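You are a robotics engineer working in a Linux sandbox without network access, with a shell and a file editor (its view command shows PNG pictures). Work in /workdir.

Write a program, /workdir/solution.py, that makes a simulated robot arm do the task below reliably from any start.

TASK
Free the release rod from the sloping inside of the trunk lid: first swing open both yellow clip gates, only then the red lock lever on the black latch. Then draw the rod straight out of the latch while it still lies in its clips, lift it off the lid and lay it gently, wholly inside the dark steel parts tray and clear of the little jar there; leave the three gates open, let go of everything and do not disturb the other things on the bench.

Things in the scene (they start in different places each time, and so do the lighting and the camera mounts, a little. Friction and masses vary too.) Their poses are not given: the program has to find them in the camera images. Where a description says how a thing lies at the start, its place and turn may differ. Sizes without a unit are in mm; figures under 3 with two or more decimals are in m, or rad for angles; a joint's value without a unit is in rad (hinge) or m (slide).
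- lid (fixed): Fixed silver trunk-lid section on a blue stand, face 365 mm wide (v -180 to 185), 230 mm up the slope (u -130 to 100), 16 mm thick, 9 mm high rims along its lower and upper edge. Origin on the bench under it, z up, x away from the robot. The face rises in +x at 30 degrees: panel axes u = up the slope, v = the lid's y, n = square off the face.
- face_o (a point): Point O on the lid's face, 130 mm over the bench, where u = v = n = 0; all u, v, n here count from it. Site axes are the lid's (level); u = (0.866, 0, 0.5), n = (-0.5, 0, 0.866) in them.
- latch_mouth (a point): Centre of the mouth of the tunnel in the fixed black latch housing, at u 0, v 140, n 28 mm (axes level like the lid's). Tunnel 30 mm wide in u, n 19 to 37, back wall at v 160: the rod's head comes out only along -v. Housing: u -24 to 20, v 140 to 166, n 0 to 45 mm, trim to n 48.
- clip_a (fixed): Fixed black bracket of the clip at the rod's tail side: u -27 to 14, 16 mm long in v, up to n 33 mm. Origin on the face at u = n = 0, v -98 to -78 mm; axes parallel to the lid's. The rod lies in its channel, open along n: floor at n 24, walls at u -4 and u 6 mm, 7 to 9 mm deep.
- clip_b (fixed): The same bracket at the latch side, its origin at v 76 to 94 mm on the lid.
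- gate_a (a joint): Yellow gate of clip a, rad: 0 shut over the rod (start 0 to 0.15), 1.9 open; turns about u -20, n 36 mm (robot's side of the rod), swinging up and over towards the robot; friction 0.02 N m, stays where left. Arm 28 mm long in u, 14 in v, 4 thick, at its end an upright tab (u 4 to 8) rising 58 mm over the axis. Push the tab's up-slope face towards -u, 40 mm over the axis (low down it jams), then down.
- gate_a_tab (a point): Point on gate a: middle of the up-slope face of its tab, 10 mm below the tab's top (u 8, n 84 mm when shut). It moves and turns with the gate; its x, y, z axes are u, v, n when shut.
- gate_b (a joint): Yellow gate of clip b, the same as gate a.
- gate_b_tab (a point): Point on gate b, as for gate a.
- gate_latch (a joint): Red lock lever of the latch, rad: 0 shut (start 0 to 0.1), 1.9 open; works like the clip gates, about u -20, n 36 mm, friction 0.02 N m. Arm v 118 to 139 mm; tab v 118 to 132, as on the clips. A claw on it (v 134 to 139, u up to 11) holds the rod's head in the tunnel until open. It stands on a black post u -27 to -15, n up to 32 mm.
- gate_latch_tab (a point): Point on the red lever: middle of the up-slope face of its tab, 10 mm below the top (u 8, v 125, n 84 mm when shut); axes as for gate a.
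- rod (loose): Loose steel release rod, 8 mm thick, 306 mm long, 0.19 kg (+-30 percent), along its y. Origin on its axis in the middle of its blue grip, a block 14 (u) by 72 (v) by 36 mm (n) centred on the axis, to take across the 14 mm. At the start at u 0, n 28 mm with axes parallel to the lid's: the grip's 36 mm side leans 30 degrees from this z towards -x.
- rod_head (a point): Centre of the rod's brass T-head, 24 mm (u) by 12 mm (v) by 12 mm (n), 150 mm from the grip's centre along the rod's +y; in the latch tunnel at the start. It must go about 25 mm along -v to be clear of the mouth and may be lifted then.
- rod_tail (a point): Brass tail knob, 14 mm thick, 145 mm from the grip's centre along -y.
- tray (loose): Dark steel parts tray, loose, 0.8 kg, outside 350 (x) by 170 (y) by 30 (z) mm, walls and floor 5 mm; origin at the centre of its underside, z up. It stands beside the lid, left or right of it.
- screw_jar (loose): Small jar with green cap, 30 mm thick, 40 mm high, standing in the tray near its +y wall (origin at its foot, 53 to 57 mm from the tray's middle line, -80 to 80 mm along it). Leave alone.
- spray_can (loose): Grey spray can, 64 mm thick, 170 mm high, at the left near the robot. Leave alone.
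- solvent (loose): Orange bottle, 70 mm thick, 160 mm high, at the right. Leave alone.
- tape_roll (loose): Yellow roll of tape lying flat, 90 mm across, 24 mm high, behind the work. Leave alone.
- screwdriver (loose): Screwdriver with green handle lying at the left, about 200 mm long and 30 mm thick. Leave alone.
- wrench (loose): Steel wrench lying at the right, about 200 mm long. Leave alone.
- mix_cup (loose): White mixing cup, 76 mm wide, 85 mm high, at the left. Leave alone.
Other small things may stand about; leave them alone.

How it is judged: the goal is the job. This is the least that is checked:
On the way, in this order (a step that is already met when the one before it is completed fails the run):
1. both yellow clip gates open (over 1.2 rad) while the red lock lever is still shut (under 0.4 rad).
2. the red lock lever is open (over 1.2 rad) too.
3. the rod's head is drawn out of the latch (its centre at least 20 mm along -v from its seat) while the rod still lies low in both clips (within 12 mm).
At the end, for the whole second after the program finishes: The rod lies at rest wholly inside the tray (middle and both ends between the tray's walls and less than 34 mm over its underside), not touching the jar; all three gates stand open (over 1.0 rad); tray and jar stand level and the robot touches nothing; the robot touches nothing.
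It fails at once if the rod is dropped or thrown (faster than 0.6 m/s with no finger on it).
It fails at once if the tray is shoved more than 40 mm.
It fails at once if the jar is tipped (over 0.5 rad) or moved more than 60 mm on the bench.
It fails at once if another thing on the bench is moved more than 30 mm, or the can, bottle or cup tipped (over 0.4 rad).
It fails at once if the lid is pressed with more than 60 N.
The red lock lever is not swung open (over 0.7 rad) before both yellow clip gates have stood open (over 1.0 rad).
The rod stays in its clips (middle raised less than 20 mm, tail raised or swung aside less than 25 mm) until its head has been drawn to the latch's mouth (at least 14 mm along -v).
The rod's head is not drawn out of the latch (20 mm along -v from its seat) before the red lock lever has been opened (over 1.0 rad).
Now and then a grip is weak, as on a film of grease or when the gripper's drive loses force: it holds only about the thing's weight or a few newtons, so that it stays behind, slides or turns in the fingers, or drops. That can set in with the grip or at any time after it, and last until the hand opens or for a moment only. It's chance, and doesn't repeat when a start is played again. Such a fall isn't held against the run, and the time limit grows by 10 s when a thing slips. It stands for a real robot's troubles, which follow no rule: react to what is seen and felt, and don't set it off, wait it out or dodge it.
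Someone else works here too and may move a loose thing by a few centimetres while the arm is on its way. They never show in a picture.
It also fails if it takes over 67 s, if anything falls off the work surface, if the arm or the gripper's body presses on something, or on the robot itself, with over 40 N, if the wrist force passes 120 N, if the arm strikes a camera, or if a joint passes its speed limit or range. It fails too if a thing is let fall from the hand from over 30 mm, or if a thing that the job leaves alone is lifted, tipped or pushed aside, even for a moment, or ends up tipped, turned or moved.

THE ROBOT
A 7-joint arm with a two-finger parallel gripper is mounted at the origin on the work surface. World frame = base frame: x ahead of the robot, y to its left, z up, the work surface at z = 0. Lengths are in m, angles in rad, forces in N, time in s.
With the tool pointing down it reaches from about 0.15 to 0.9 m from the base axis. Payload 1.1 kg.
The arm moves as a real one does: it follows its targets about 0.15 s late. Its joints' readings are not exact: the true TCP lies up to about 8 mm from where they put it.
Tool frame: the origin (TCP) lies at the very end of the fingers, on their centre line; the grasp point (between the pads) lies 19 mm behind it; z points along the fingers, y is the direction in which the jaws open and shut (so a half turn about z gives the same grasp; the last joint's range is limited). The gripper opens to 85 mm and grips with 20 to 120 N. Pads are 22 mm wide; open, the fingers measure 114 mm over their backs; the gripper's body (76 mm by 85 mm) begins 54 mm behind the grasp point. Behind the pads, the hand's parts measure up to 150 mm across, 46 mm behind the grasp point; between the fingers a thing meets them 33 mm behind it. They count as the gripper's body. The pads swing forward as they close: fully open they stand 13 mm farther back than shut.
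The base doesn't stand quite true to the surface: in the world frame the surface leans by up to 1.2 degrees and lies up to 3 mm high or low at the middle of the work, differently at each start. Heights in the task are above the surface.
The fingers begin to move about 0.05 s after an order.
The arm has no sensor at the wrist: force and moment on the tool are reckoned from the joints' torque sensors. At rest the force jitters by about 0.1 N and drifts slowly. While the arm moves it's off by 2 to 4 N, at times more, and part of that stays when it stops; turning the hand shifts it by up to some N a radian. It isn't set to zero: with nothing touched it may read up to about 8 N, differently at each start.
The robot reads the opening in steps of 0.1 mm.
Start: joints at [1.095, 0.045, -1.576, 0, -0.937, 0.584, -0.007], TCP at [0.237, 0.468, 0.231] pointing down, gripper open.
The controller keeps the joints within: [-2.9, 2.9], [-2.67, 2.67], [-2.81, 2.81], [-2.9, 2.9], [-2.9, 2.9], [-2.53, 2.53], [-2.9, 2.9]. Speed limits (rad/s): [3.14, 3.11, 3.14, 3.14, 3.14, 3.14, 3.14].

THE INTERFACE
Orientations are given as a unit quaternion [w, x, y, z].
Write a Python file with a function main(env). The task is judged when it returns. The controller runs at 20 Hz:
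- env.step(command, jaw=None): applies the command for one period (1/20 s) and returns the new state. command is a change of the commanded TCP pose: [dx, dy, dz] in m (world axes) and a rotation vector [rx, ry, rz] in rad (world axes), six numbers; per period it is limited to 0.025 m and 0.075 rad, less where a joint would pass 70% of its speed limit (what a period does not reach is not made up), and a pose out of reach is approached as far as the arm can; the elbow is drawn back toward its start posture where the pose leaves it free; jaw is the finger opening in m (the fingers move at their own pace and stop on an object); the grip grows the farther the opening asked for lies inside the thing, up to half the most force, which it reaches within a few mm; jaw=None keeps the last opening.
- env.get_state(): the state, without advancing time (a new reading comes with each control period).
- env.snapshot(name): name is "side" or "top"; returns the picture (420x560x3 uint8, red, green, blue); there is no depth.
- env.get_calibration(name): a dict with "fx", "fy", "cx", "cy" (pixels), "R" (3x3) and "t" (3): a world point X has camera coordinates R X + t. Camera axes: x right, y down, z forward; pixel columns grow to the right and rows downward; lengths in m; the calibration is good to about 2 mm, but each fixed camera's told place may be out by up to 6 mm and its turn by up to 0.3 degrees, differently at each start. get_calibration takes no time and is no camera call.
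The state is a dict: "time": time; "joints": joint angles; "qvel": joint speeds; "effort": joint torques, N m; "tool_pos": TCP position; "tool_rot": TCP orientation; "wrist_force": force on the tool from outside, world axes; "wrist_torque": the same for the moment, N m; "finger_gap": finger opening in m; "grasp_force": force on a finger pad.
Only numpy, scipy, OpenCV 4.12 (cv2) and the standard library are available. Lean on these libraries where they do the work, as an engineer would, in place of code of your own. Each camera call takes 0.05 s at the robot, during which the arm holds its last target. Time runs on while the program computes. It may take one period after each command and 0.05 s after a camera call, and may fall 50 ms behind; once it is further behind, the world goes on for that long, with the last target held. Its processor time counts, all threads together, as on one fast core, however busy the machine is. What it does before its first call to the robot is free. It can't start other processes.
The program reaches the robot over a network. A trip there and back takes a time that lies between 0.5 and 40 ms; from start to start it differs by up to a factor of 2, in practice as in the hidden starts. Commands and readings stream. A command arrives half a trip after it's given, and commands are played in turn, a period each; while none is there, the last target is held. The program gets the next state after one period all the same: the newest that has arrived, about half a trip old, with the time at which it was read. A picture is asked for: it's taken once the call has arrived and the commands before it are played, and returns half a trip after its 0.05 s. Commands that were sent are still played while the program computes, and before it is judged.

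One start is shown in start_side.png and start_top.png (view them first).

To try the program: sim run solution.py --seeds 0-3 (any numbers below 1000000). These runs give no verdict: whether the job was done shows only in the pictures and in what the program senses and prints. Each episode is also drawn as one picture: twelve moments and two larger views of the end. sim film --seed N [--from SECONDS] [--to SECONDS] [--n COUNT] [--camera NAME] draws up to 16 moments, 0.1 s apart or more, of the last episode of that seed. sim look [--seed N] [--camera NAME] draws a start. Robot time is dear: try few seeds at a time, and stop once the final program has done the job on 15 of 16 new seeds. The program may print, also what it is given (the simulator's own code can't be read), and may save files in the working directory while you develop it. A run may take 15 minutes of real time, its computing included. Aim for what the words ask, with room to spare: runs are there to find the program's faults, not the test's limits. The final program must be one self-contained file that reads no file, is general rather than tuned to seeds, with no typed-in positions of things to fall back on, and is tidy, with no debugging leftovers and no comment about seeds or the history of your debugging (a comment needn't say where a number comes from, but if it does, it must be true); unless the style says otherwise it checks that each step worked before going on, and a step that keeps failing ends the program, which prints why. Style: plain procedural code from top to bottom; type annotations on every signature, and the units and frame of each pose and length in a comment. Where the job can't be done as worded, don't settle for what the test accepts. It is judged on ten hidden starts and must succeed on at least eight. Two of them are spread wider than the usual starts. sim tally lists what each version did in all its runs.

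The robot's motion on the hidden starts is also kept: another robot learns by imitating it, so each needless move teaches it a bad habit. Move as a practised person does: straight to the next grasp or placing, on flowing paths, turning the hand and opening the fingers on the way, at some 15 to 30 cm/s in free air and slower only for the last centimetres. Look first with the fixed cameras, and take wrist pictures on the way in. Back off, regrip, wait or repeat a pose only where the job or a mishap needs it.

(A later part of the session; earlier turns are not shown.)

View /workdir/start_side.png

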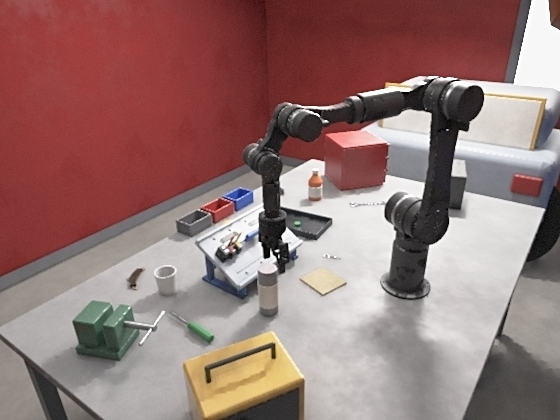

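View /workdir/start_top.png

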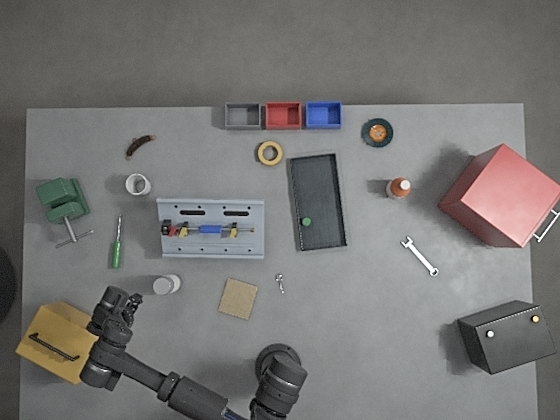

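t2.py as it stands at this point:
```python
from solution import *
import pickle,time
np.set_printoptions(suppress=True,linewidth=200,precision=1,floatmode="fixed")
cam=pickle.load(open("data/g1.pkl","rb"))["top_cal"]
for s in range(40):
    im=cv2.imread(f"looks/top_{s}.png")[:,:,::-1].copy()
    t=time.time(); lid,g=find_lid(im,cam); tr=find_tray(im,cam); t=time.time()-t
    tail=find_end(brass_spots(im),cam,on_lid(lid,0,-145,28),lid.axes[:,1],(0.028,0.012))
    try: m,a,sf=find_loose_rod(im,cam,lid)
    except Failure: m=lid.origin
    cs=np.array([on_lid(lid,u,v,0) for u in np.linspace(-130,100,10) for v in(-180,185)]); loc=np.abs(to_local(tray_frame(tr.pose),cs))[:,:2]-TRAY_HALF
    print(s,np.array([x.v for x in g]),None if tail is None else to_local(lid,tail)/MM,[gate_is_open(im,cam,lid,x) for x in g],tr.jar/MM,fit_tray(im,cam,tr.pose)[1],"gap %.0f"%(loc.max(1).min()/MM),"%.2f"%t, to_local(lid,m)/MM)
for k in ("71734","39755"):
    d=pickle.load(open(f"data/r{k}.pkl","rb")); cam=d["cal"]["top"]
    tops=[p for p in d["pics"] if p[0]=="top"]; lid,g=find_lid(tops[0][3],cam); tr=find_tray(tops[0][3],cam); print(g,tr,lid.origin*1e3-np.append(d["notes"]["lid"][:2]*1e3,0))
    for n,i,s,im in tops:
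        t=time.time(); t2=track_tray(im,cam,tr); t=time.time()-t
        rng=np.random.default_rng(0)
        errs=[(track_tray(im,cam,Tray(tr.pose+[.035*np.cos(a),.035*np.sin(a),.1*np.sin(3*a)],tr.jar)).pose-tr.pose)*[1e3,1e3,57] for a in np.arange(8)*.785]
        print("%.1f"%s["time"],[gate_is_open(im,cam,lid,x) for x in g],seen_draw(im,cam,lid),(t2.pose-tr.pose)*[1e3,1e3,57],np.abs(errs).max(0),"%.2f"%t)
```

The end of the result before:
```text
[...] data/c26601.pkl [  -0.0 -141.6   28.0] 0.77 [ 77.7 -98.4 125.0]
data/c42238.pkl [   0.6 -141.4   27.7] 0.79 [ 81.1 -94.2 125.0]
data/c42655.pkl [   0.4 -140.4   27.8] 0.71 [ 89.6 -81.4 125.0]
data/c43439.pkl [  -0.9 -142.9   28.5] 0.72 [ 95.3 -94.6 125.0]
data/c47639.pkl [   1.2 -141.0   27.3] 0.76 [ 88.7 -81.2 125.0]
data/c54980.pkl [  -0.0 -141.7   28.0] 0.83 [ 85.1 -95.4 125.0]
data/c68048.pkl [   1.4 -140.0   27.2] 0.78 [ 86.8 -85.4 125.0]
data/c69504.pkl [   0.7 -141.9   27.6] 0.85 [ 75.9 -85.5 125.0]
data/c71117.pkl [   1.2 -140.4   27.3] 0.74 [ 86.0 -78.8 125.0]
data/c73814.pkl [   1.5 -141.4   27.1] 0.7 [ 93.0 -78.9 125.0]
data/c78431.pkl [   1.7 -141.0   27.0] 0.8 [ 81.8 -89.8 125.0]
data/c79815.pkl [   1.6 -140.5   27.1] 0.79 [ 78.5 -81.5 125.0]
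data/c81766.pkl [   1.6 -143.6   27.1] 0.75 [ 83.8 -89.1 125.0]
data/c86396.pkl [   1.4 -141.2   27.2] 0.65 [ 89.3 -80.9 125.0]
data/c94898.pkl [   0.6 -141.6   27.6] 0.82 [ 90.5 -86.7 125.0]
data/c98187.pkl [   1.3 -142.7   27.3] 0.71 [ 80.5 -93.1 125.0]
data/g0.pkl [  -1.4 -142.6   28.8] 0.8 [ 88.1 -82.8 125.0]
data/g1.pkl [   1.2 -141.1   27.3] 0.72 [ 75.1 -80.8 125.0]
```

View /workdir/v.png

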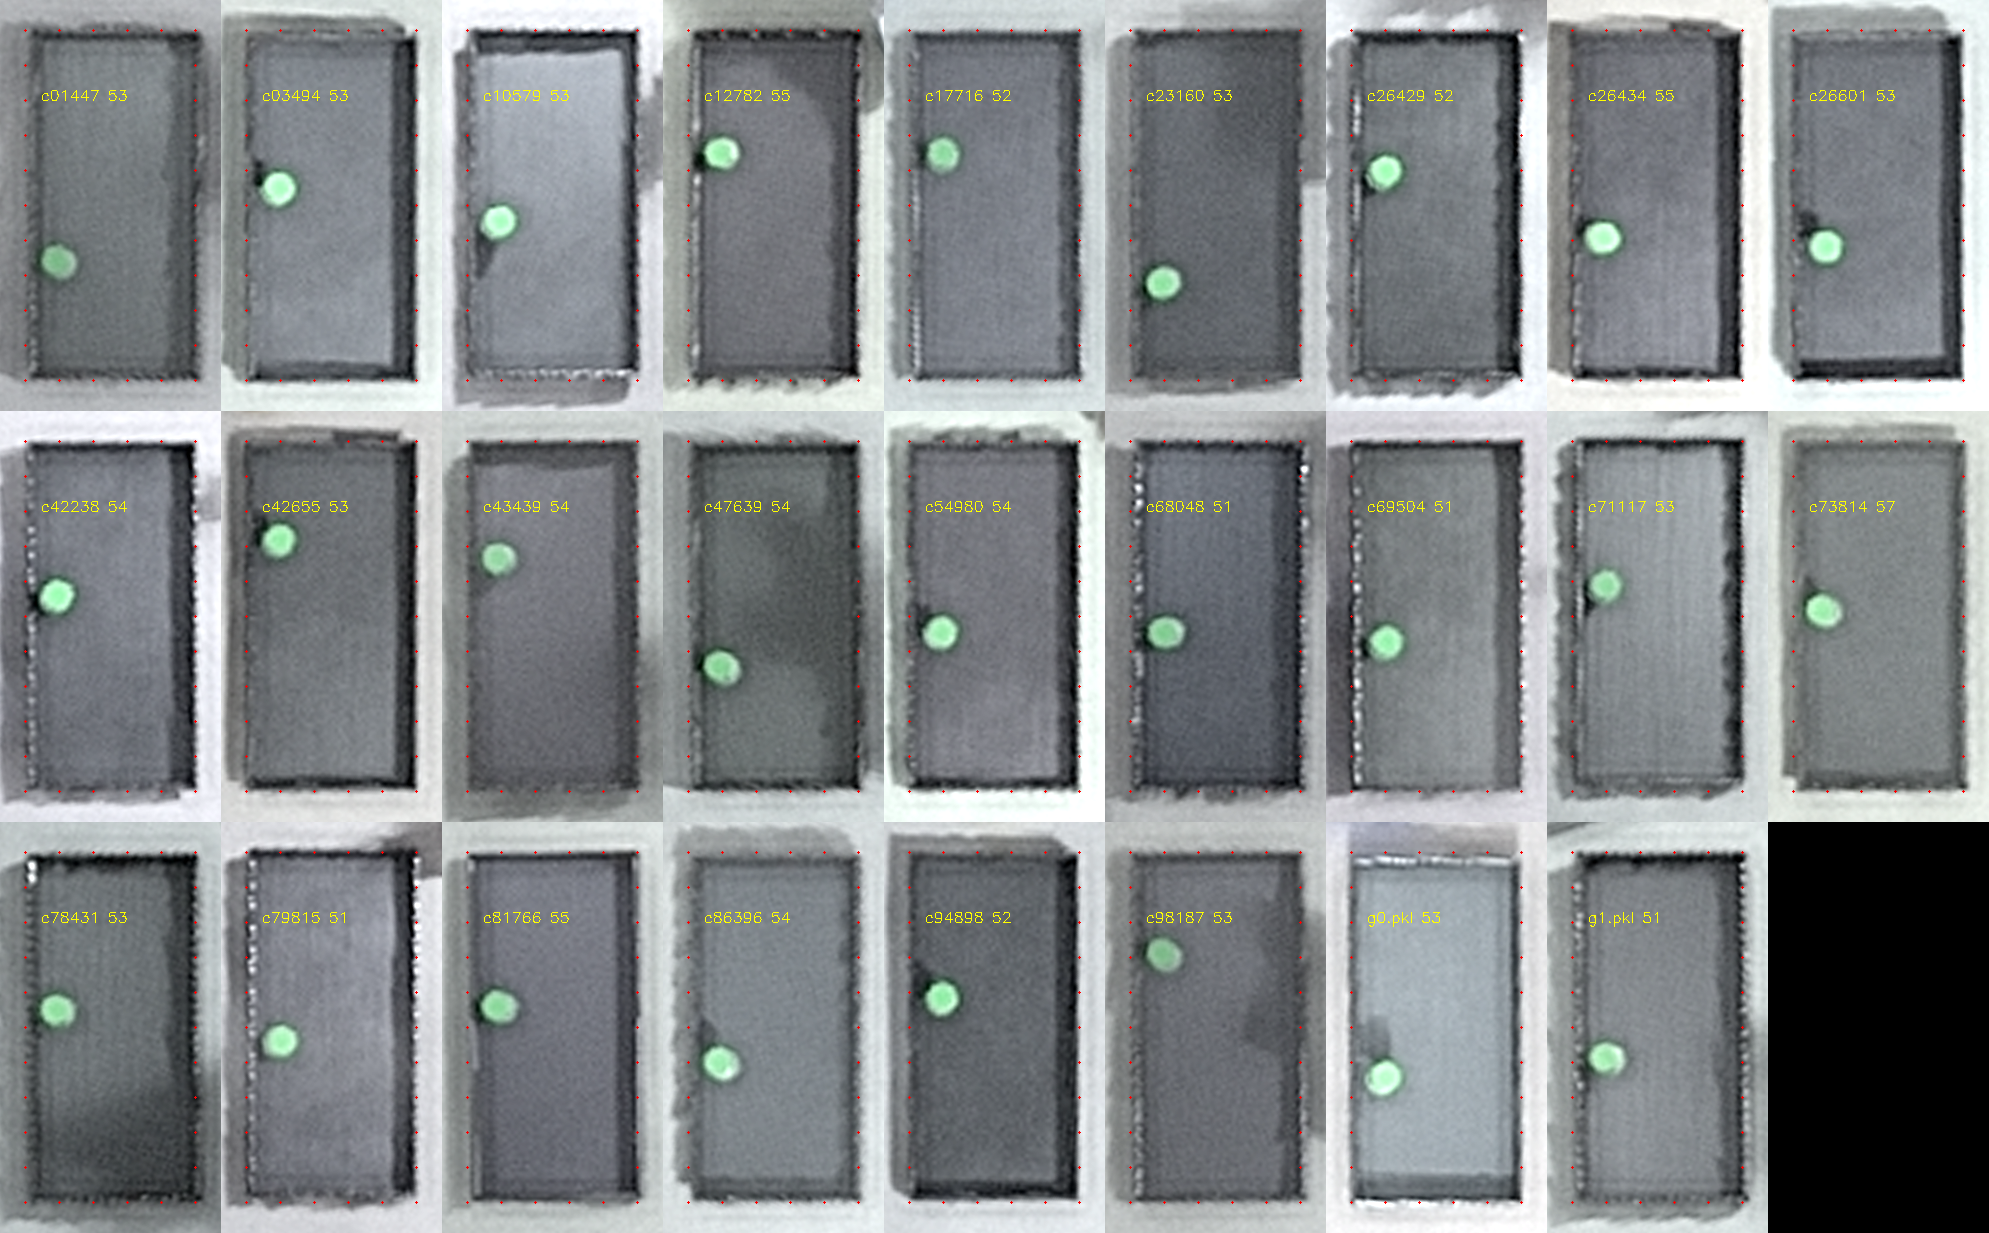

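```bash
cd /workdir; cat > notes.py <<'E'

np.set_printoptions(suppress=True,linewidth=200,precision=1,floatmode="fixed")
def _wrap(name,after):
    f=globals()[name]
    def g(*a,**k):
        r=f(*a,**k); after(r,*a); return r
    globals()[name]=g
def _lid(r,*a): NOTES["lid"]=np.array([*r[0].origin[:2],np.arctan2(-r[0].axes[0,1],r[0].axes[1,1])]); print("lid",NOTES["lid"]*[1e3,1e3,57.3])
_wrap("find_lid",_lid)
_wrap("find_hand",lambda r,*a: print(" hand",None if r is None else r/MM,end=""))
_wrap("seen_draw",lambda r,*a: print(" drawn",r and round(r,1)))
_wrap("seen_rod_shift",lambda r,arm,*a: print(" t=%.1f rodshift"%arm.state["time"],None if r is None else r/MM))
_wrap("track_tray",lambda r,i,c,t: print(" tray",r.pose*[1e3,1e3,57.3],"moved",(r.pose-t.pose)*[1e3,1e3,57.3],"jar",r.jar[:2]/MM))
_wrap("unload",lambda r,arm,d,*a: print(" t=%.1f unload"%arm.state["time"],arm.env.log[-1][0][:3]/MM,"z %.1f"%(arm.state["tool_pos"][2]/MM),"gap %.1f f %.0f"%(arm.state["finger_gap"]/MM,arm.state["grasp_force"])))
E
cat > probe.py <<'E'

_pg=push_gate
def push_gate(arm,lid,gate,turn):
    _pg(arm,lid,gate,turn)
    a=to_local(lid,tool_frame(arm).origin)/MM
    legs=[leg(on_lid(lid,u+7.5,gate.v,n),turn,0.015) for u,n in (tab_point(t,48) for t in (1.8,2.0,2.2))]
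    hit=follow(arm,legs,blend=2,stop=force_guard(arm,lid.axes[:,2],5.0))
    b=to_local(lid,tool_frame(arm).origin)/MM
    send(arm,arm.target+np.append(0.006*lid.axes[:,2],[0,0,0]))
    print(" end",a,"stop",hit,b,"margin %.1f"%((a-b)@[-.32,0,.946]))
E
cat solution.py logwrap.py notes.py probe.py > dev.py; time sim run dev.py --seeds 1-4
```

```text
seed 1: ran (21.41 s, 0.12 s of it while the program computed)
  peaks (forces smoothed over 0.04 s; joint_speed as a share of its limit): {'wrist_N': 23.22, 'joint_speed': 0.36}
  printed:
    lid [516.6  81.1   7.7]
     hand [-12.8   9.4   0.0] end [-60.5  88.2  63.6] stop True [-62.0  88.4  60.1] margin 2.7
     hand [-1.5  2.4  0.0] end [-60.8 -82.1  63.5] stop True [-62.1 -82.3  60.3] margin 2.6
     hand [ 0.7 -4.7 -0.0] end [-60.6 125.0  63.4] stop True [-61.7 125.2  60.9] margin 2.0
     t=13.2 unload [0.8 0.1 0.5] z 148.6 gap 13.1 f 61
     drawn 30.7
     tray [ 658.0 -266.9    3.3] moved [0.0 0.0 0.0] jar [-50.1  53.0]
     t=17.2 rodshift [1.8 5.0 0.0]
     tray [ 658.0 -266.9    3.3] moved [0.0 0.0 0.0] jar [-49.4  52.9]
     t=19.2 unload [0.0 0.0 3.9] z 12.4 gap 13.0 f 66
     t=20.1 rodshift [0.3 0.1 0.0]
    done: the rod lies in the tray and the three gates are open
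    key 39755
seed 2: ran (24.44 s, 0.14 s of it while the program computed)
  peaks (forces smoothed over 0.04 s; joint_speed as a share of its limit): {'wrist_N': 19.69, 'joint_speed': 0.26}
  printed:
    lid [ 554.2 -269.3   -7.3]
     hand [-0.8  3.1  0.0] end [-60.4  87.4  63.8] stop True [-65.3  87.3  54.6] margin 7.1
     hand [3.2 0.8 0.0] end [-60.6 -84.7  63.3] stop True [-67.7 -84.7  50.9] margin 9.4
     hand [-0.8 -2.4  0.0] end [-60.3 125.4  63.8] stop True [-65.0 125.2  54.0] margin 7.7
     t=16.3 unload [ 0.8 -0.1  0.5] z 148.7 gap 12.9 f 62
     drawn 25.0
     tray [516.5 227.8 -15.7] moved [0.0 0.0 0.0] jar [-17.0  51.0]
     t=20.8 rodshift [ 3.1 -5.7 -0.0]
     tray [516.5 227.8 -15.7] moved [0.0 0.0 0.0] jar [-17.0  51.0]
     t=22.2 unload [0.0 0.0 3.7] z 20.4 gap 12.9 f 63
     t=23.1 rodshift [2.4 0.3 0.0]
    done: the rod lies in the tray and the three gates are open
    key 68048
seed 3: ran (23.38 s, 0.07 s of it while the program computed)
  peaks (forces smoothed over 0.04 s; joint_speed as a share of its limit): {'wrist_N': 31.69, 'joint_speed': 0.27}
  printed:
    lid [587.2 108.5   1.1]
     hand [-6.8 -7.2 -0.0] end [-60.1  85.5  63.9] stop True [-64.4  85.9  55.3] margin 6.8
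     hand [-0.8  2.4  0.0] end [-60.3 -89.1  63.7] stop True [-65.4 -89.1  53.1] margin 8.4
     hand [-4.8  1.4  0.0] end [-60.4 125.0  63.9] stop True [-63.6 125.2  57.4] margin 5.1
     t=14.6 unload [0.9 0.0 0.5] z 148.7 gap 13.1 f 61
     drawn 27.8
     tray [ 463.7 -274.3  -26.8] moved [0.0 0.0 0.0] jar [32.3 51.8]
     t=19.0 rodshift [4.2 2.0 0.0]
     tray [ 463.7 -274.3  -26.8] moved [0.0 0.0 0.0] jar [32.1 52.0]
     t=21.2 unload [0.0 0.0 3.6] z 8.4 gap 13.1 f 63
     t=22.1 rodshift [0.4 1.2 0.0]
    done: the rod lies in the tray and the three gates are open
    key 26429
seed 4: ran (21.76 s, 0.14 s of it while the program computed)
  peaks (forces smoothed over 0.04 s; joint_speed as a share of its limit): {'wrist_N': 16.34, 'joint_speed': 0.44}
  printed:
    lid [557.2 -74.1  -7.4]
     hand [-14.7   0.6  -0.0] end [-60.2  89.1  63.7] stop True [-61.0  89.2  61.7] margin 1.6
     hand [1.5 3.2 0.0] end [-60.3 -80.9  63.7] stop True [-61.3 -80.9  61.1] margin 2.1
     hand [ 0.8 -4.0  0.0] end [-60.4 125.4  63.5] stop True [-61.5 125.5  60.9] margin 2.1
     t=13.7 unload [ 2.4 -0.3  1.4] z 149.7 gap 13.2 f 60
     drawn 26.4
     tray [579.8 297.6  16.5] moved [0.0 0.0 0.0] jar [-51.7  54.3]
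     t=17.6 rodshift [ 3.2 -5.1  0.0]
     tray [579.8 297.6  16.5] moved [0.0 0.0 0.0] jar [-51.7  54.3]
     t=19.5 unload [0.0 0.0 3.4] z 12.0 gap 13.2 f 62
     t=20.4 rodshift [-0.3  0.8  0.0]
    done: the rod lies in the tray and the three gates are open
    key 47639
seed 1 drawn, picture: /workdir/pics/film_32_1.png
seed 2 drawn, picture: /workdir/pics/film_32_2.png
seed 3 drawn, picture: /workdir/pics/film_32_3.png
seed 4 drawn, picture: /workdir/pics/film_32_4.png
4 run

real	0m49.325s
user	0m0.043s
sys	0m0.001s
```

View /workdir/pics/film_32_3.png

```bash
cd /workdir; cat > plot.py <<'E'
import pickle,sys,cv2,numpy as np
rows=[]
for k in sys.argv[1:]:
    d=pickle.load(open(f"data/r{k}.pkl","rb")); S=[s for _,_,s in d["log"]]
    t=np.array([s["time"] for s in S]); p=np.array([s["tool_pos"] for s in S]); F=np.array([s["wrist_force"] for s in S])-d["s0"]["wrist_force"]
    v=np.linalg.norm(np.gradient(p,t,axis=0),axis=1); im=np.full((330,1900,3),255,np.uint8); sx=1880/max(t[-1],20)
    for x in range(int(t[-1])+1): cv2.line(im,(int(x*sx),0),(int(x*sx),330),(225,225,225)); cv2.putText(im,str(x),(int(x*sx),12),0,.4,(0,0,0))
    for y in range(0,4): cv2.line(im,(0,320-y*100),(1900,320-y*100),(200,200,200))
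    for y,c in((v*1000,(0,0,0)),(np.linalg.norm(F,axis=1)*10,(0,0,255)),(p[:,2]*1000,(255,0,0)),(np.array([s["finger_gap"] for s in S])*2000,(0,160,0)),(np.array([s["grasp_force"] for s in S])*2,(0,160,255))):
        cv2.polylines(im,[np.column_stack([t*sx,320-y]).astype(np.int32)],False,c,1,cv2.LINE_AA)
    rows.append(im); q=np.array([s["joints"] for s in S]); print(k,q.min(0).round(2),q.max(0).round(2))
cv2.imwrite("v.png",np.vstack(rows))
E
python3 plot.py 39755 68048 26429 47639
```

View /workdir/v.png

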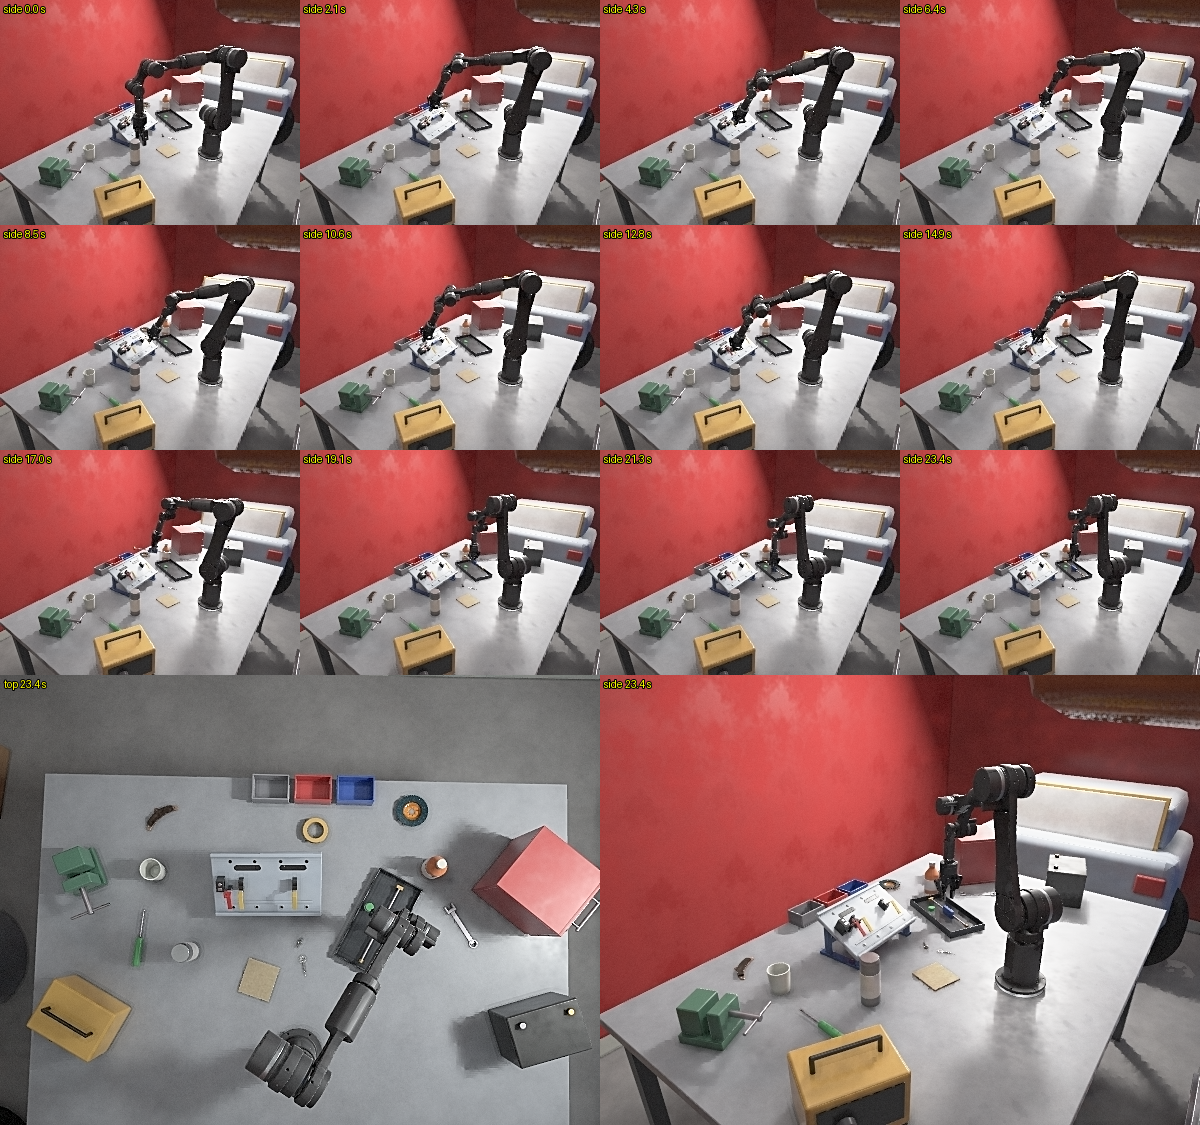

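```text
39755 [-0.41 -0.54 -2.28 -0.3  -0.96  0.03 -2.04] [ 1.09  0.7  -1.06  0.23 -0.66  0.76 -0.01]
68048 [-0.93 -0.47 -2.2  -0.15 -1.03  0.04 -0.01] [ 1.09  0.31 -1.57  0.47 -0.66  0.58  1.29]
26429 [-0.55 -0.38 -2.19 -0.41 -0.94  0.02 -1.54] [ 1.09  0.31 -1.58  0.07 -0.66  0.58 -0.01]
47639 [-0.44 -0.42 -2.2  -0.28 -0.99  0.04 -1.98] [ 1.09  0.55 -1.29  0.21 -0.68  0.66  0.16]
```

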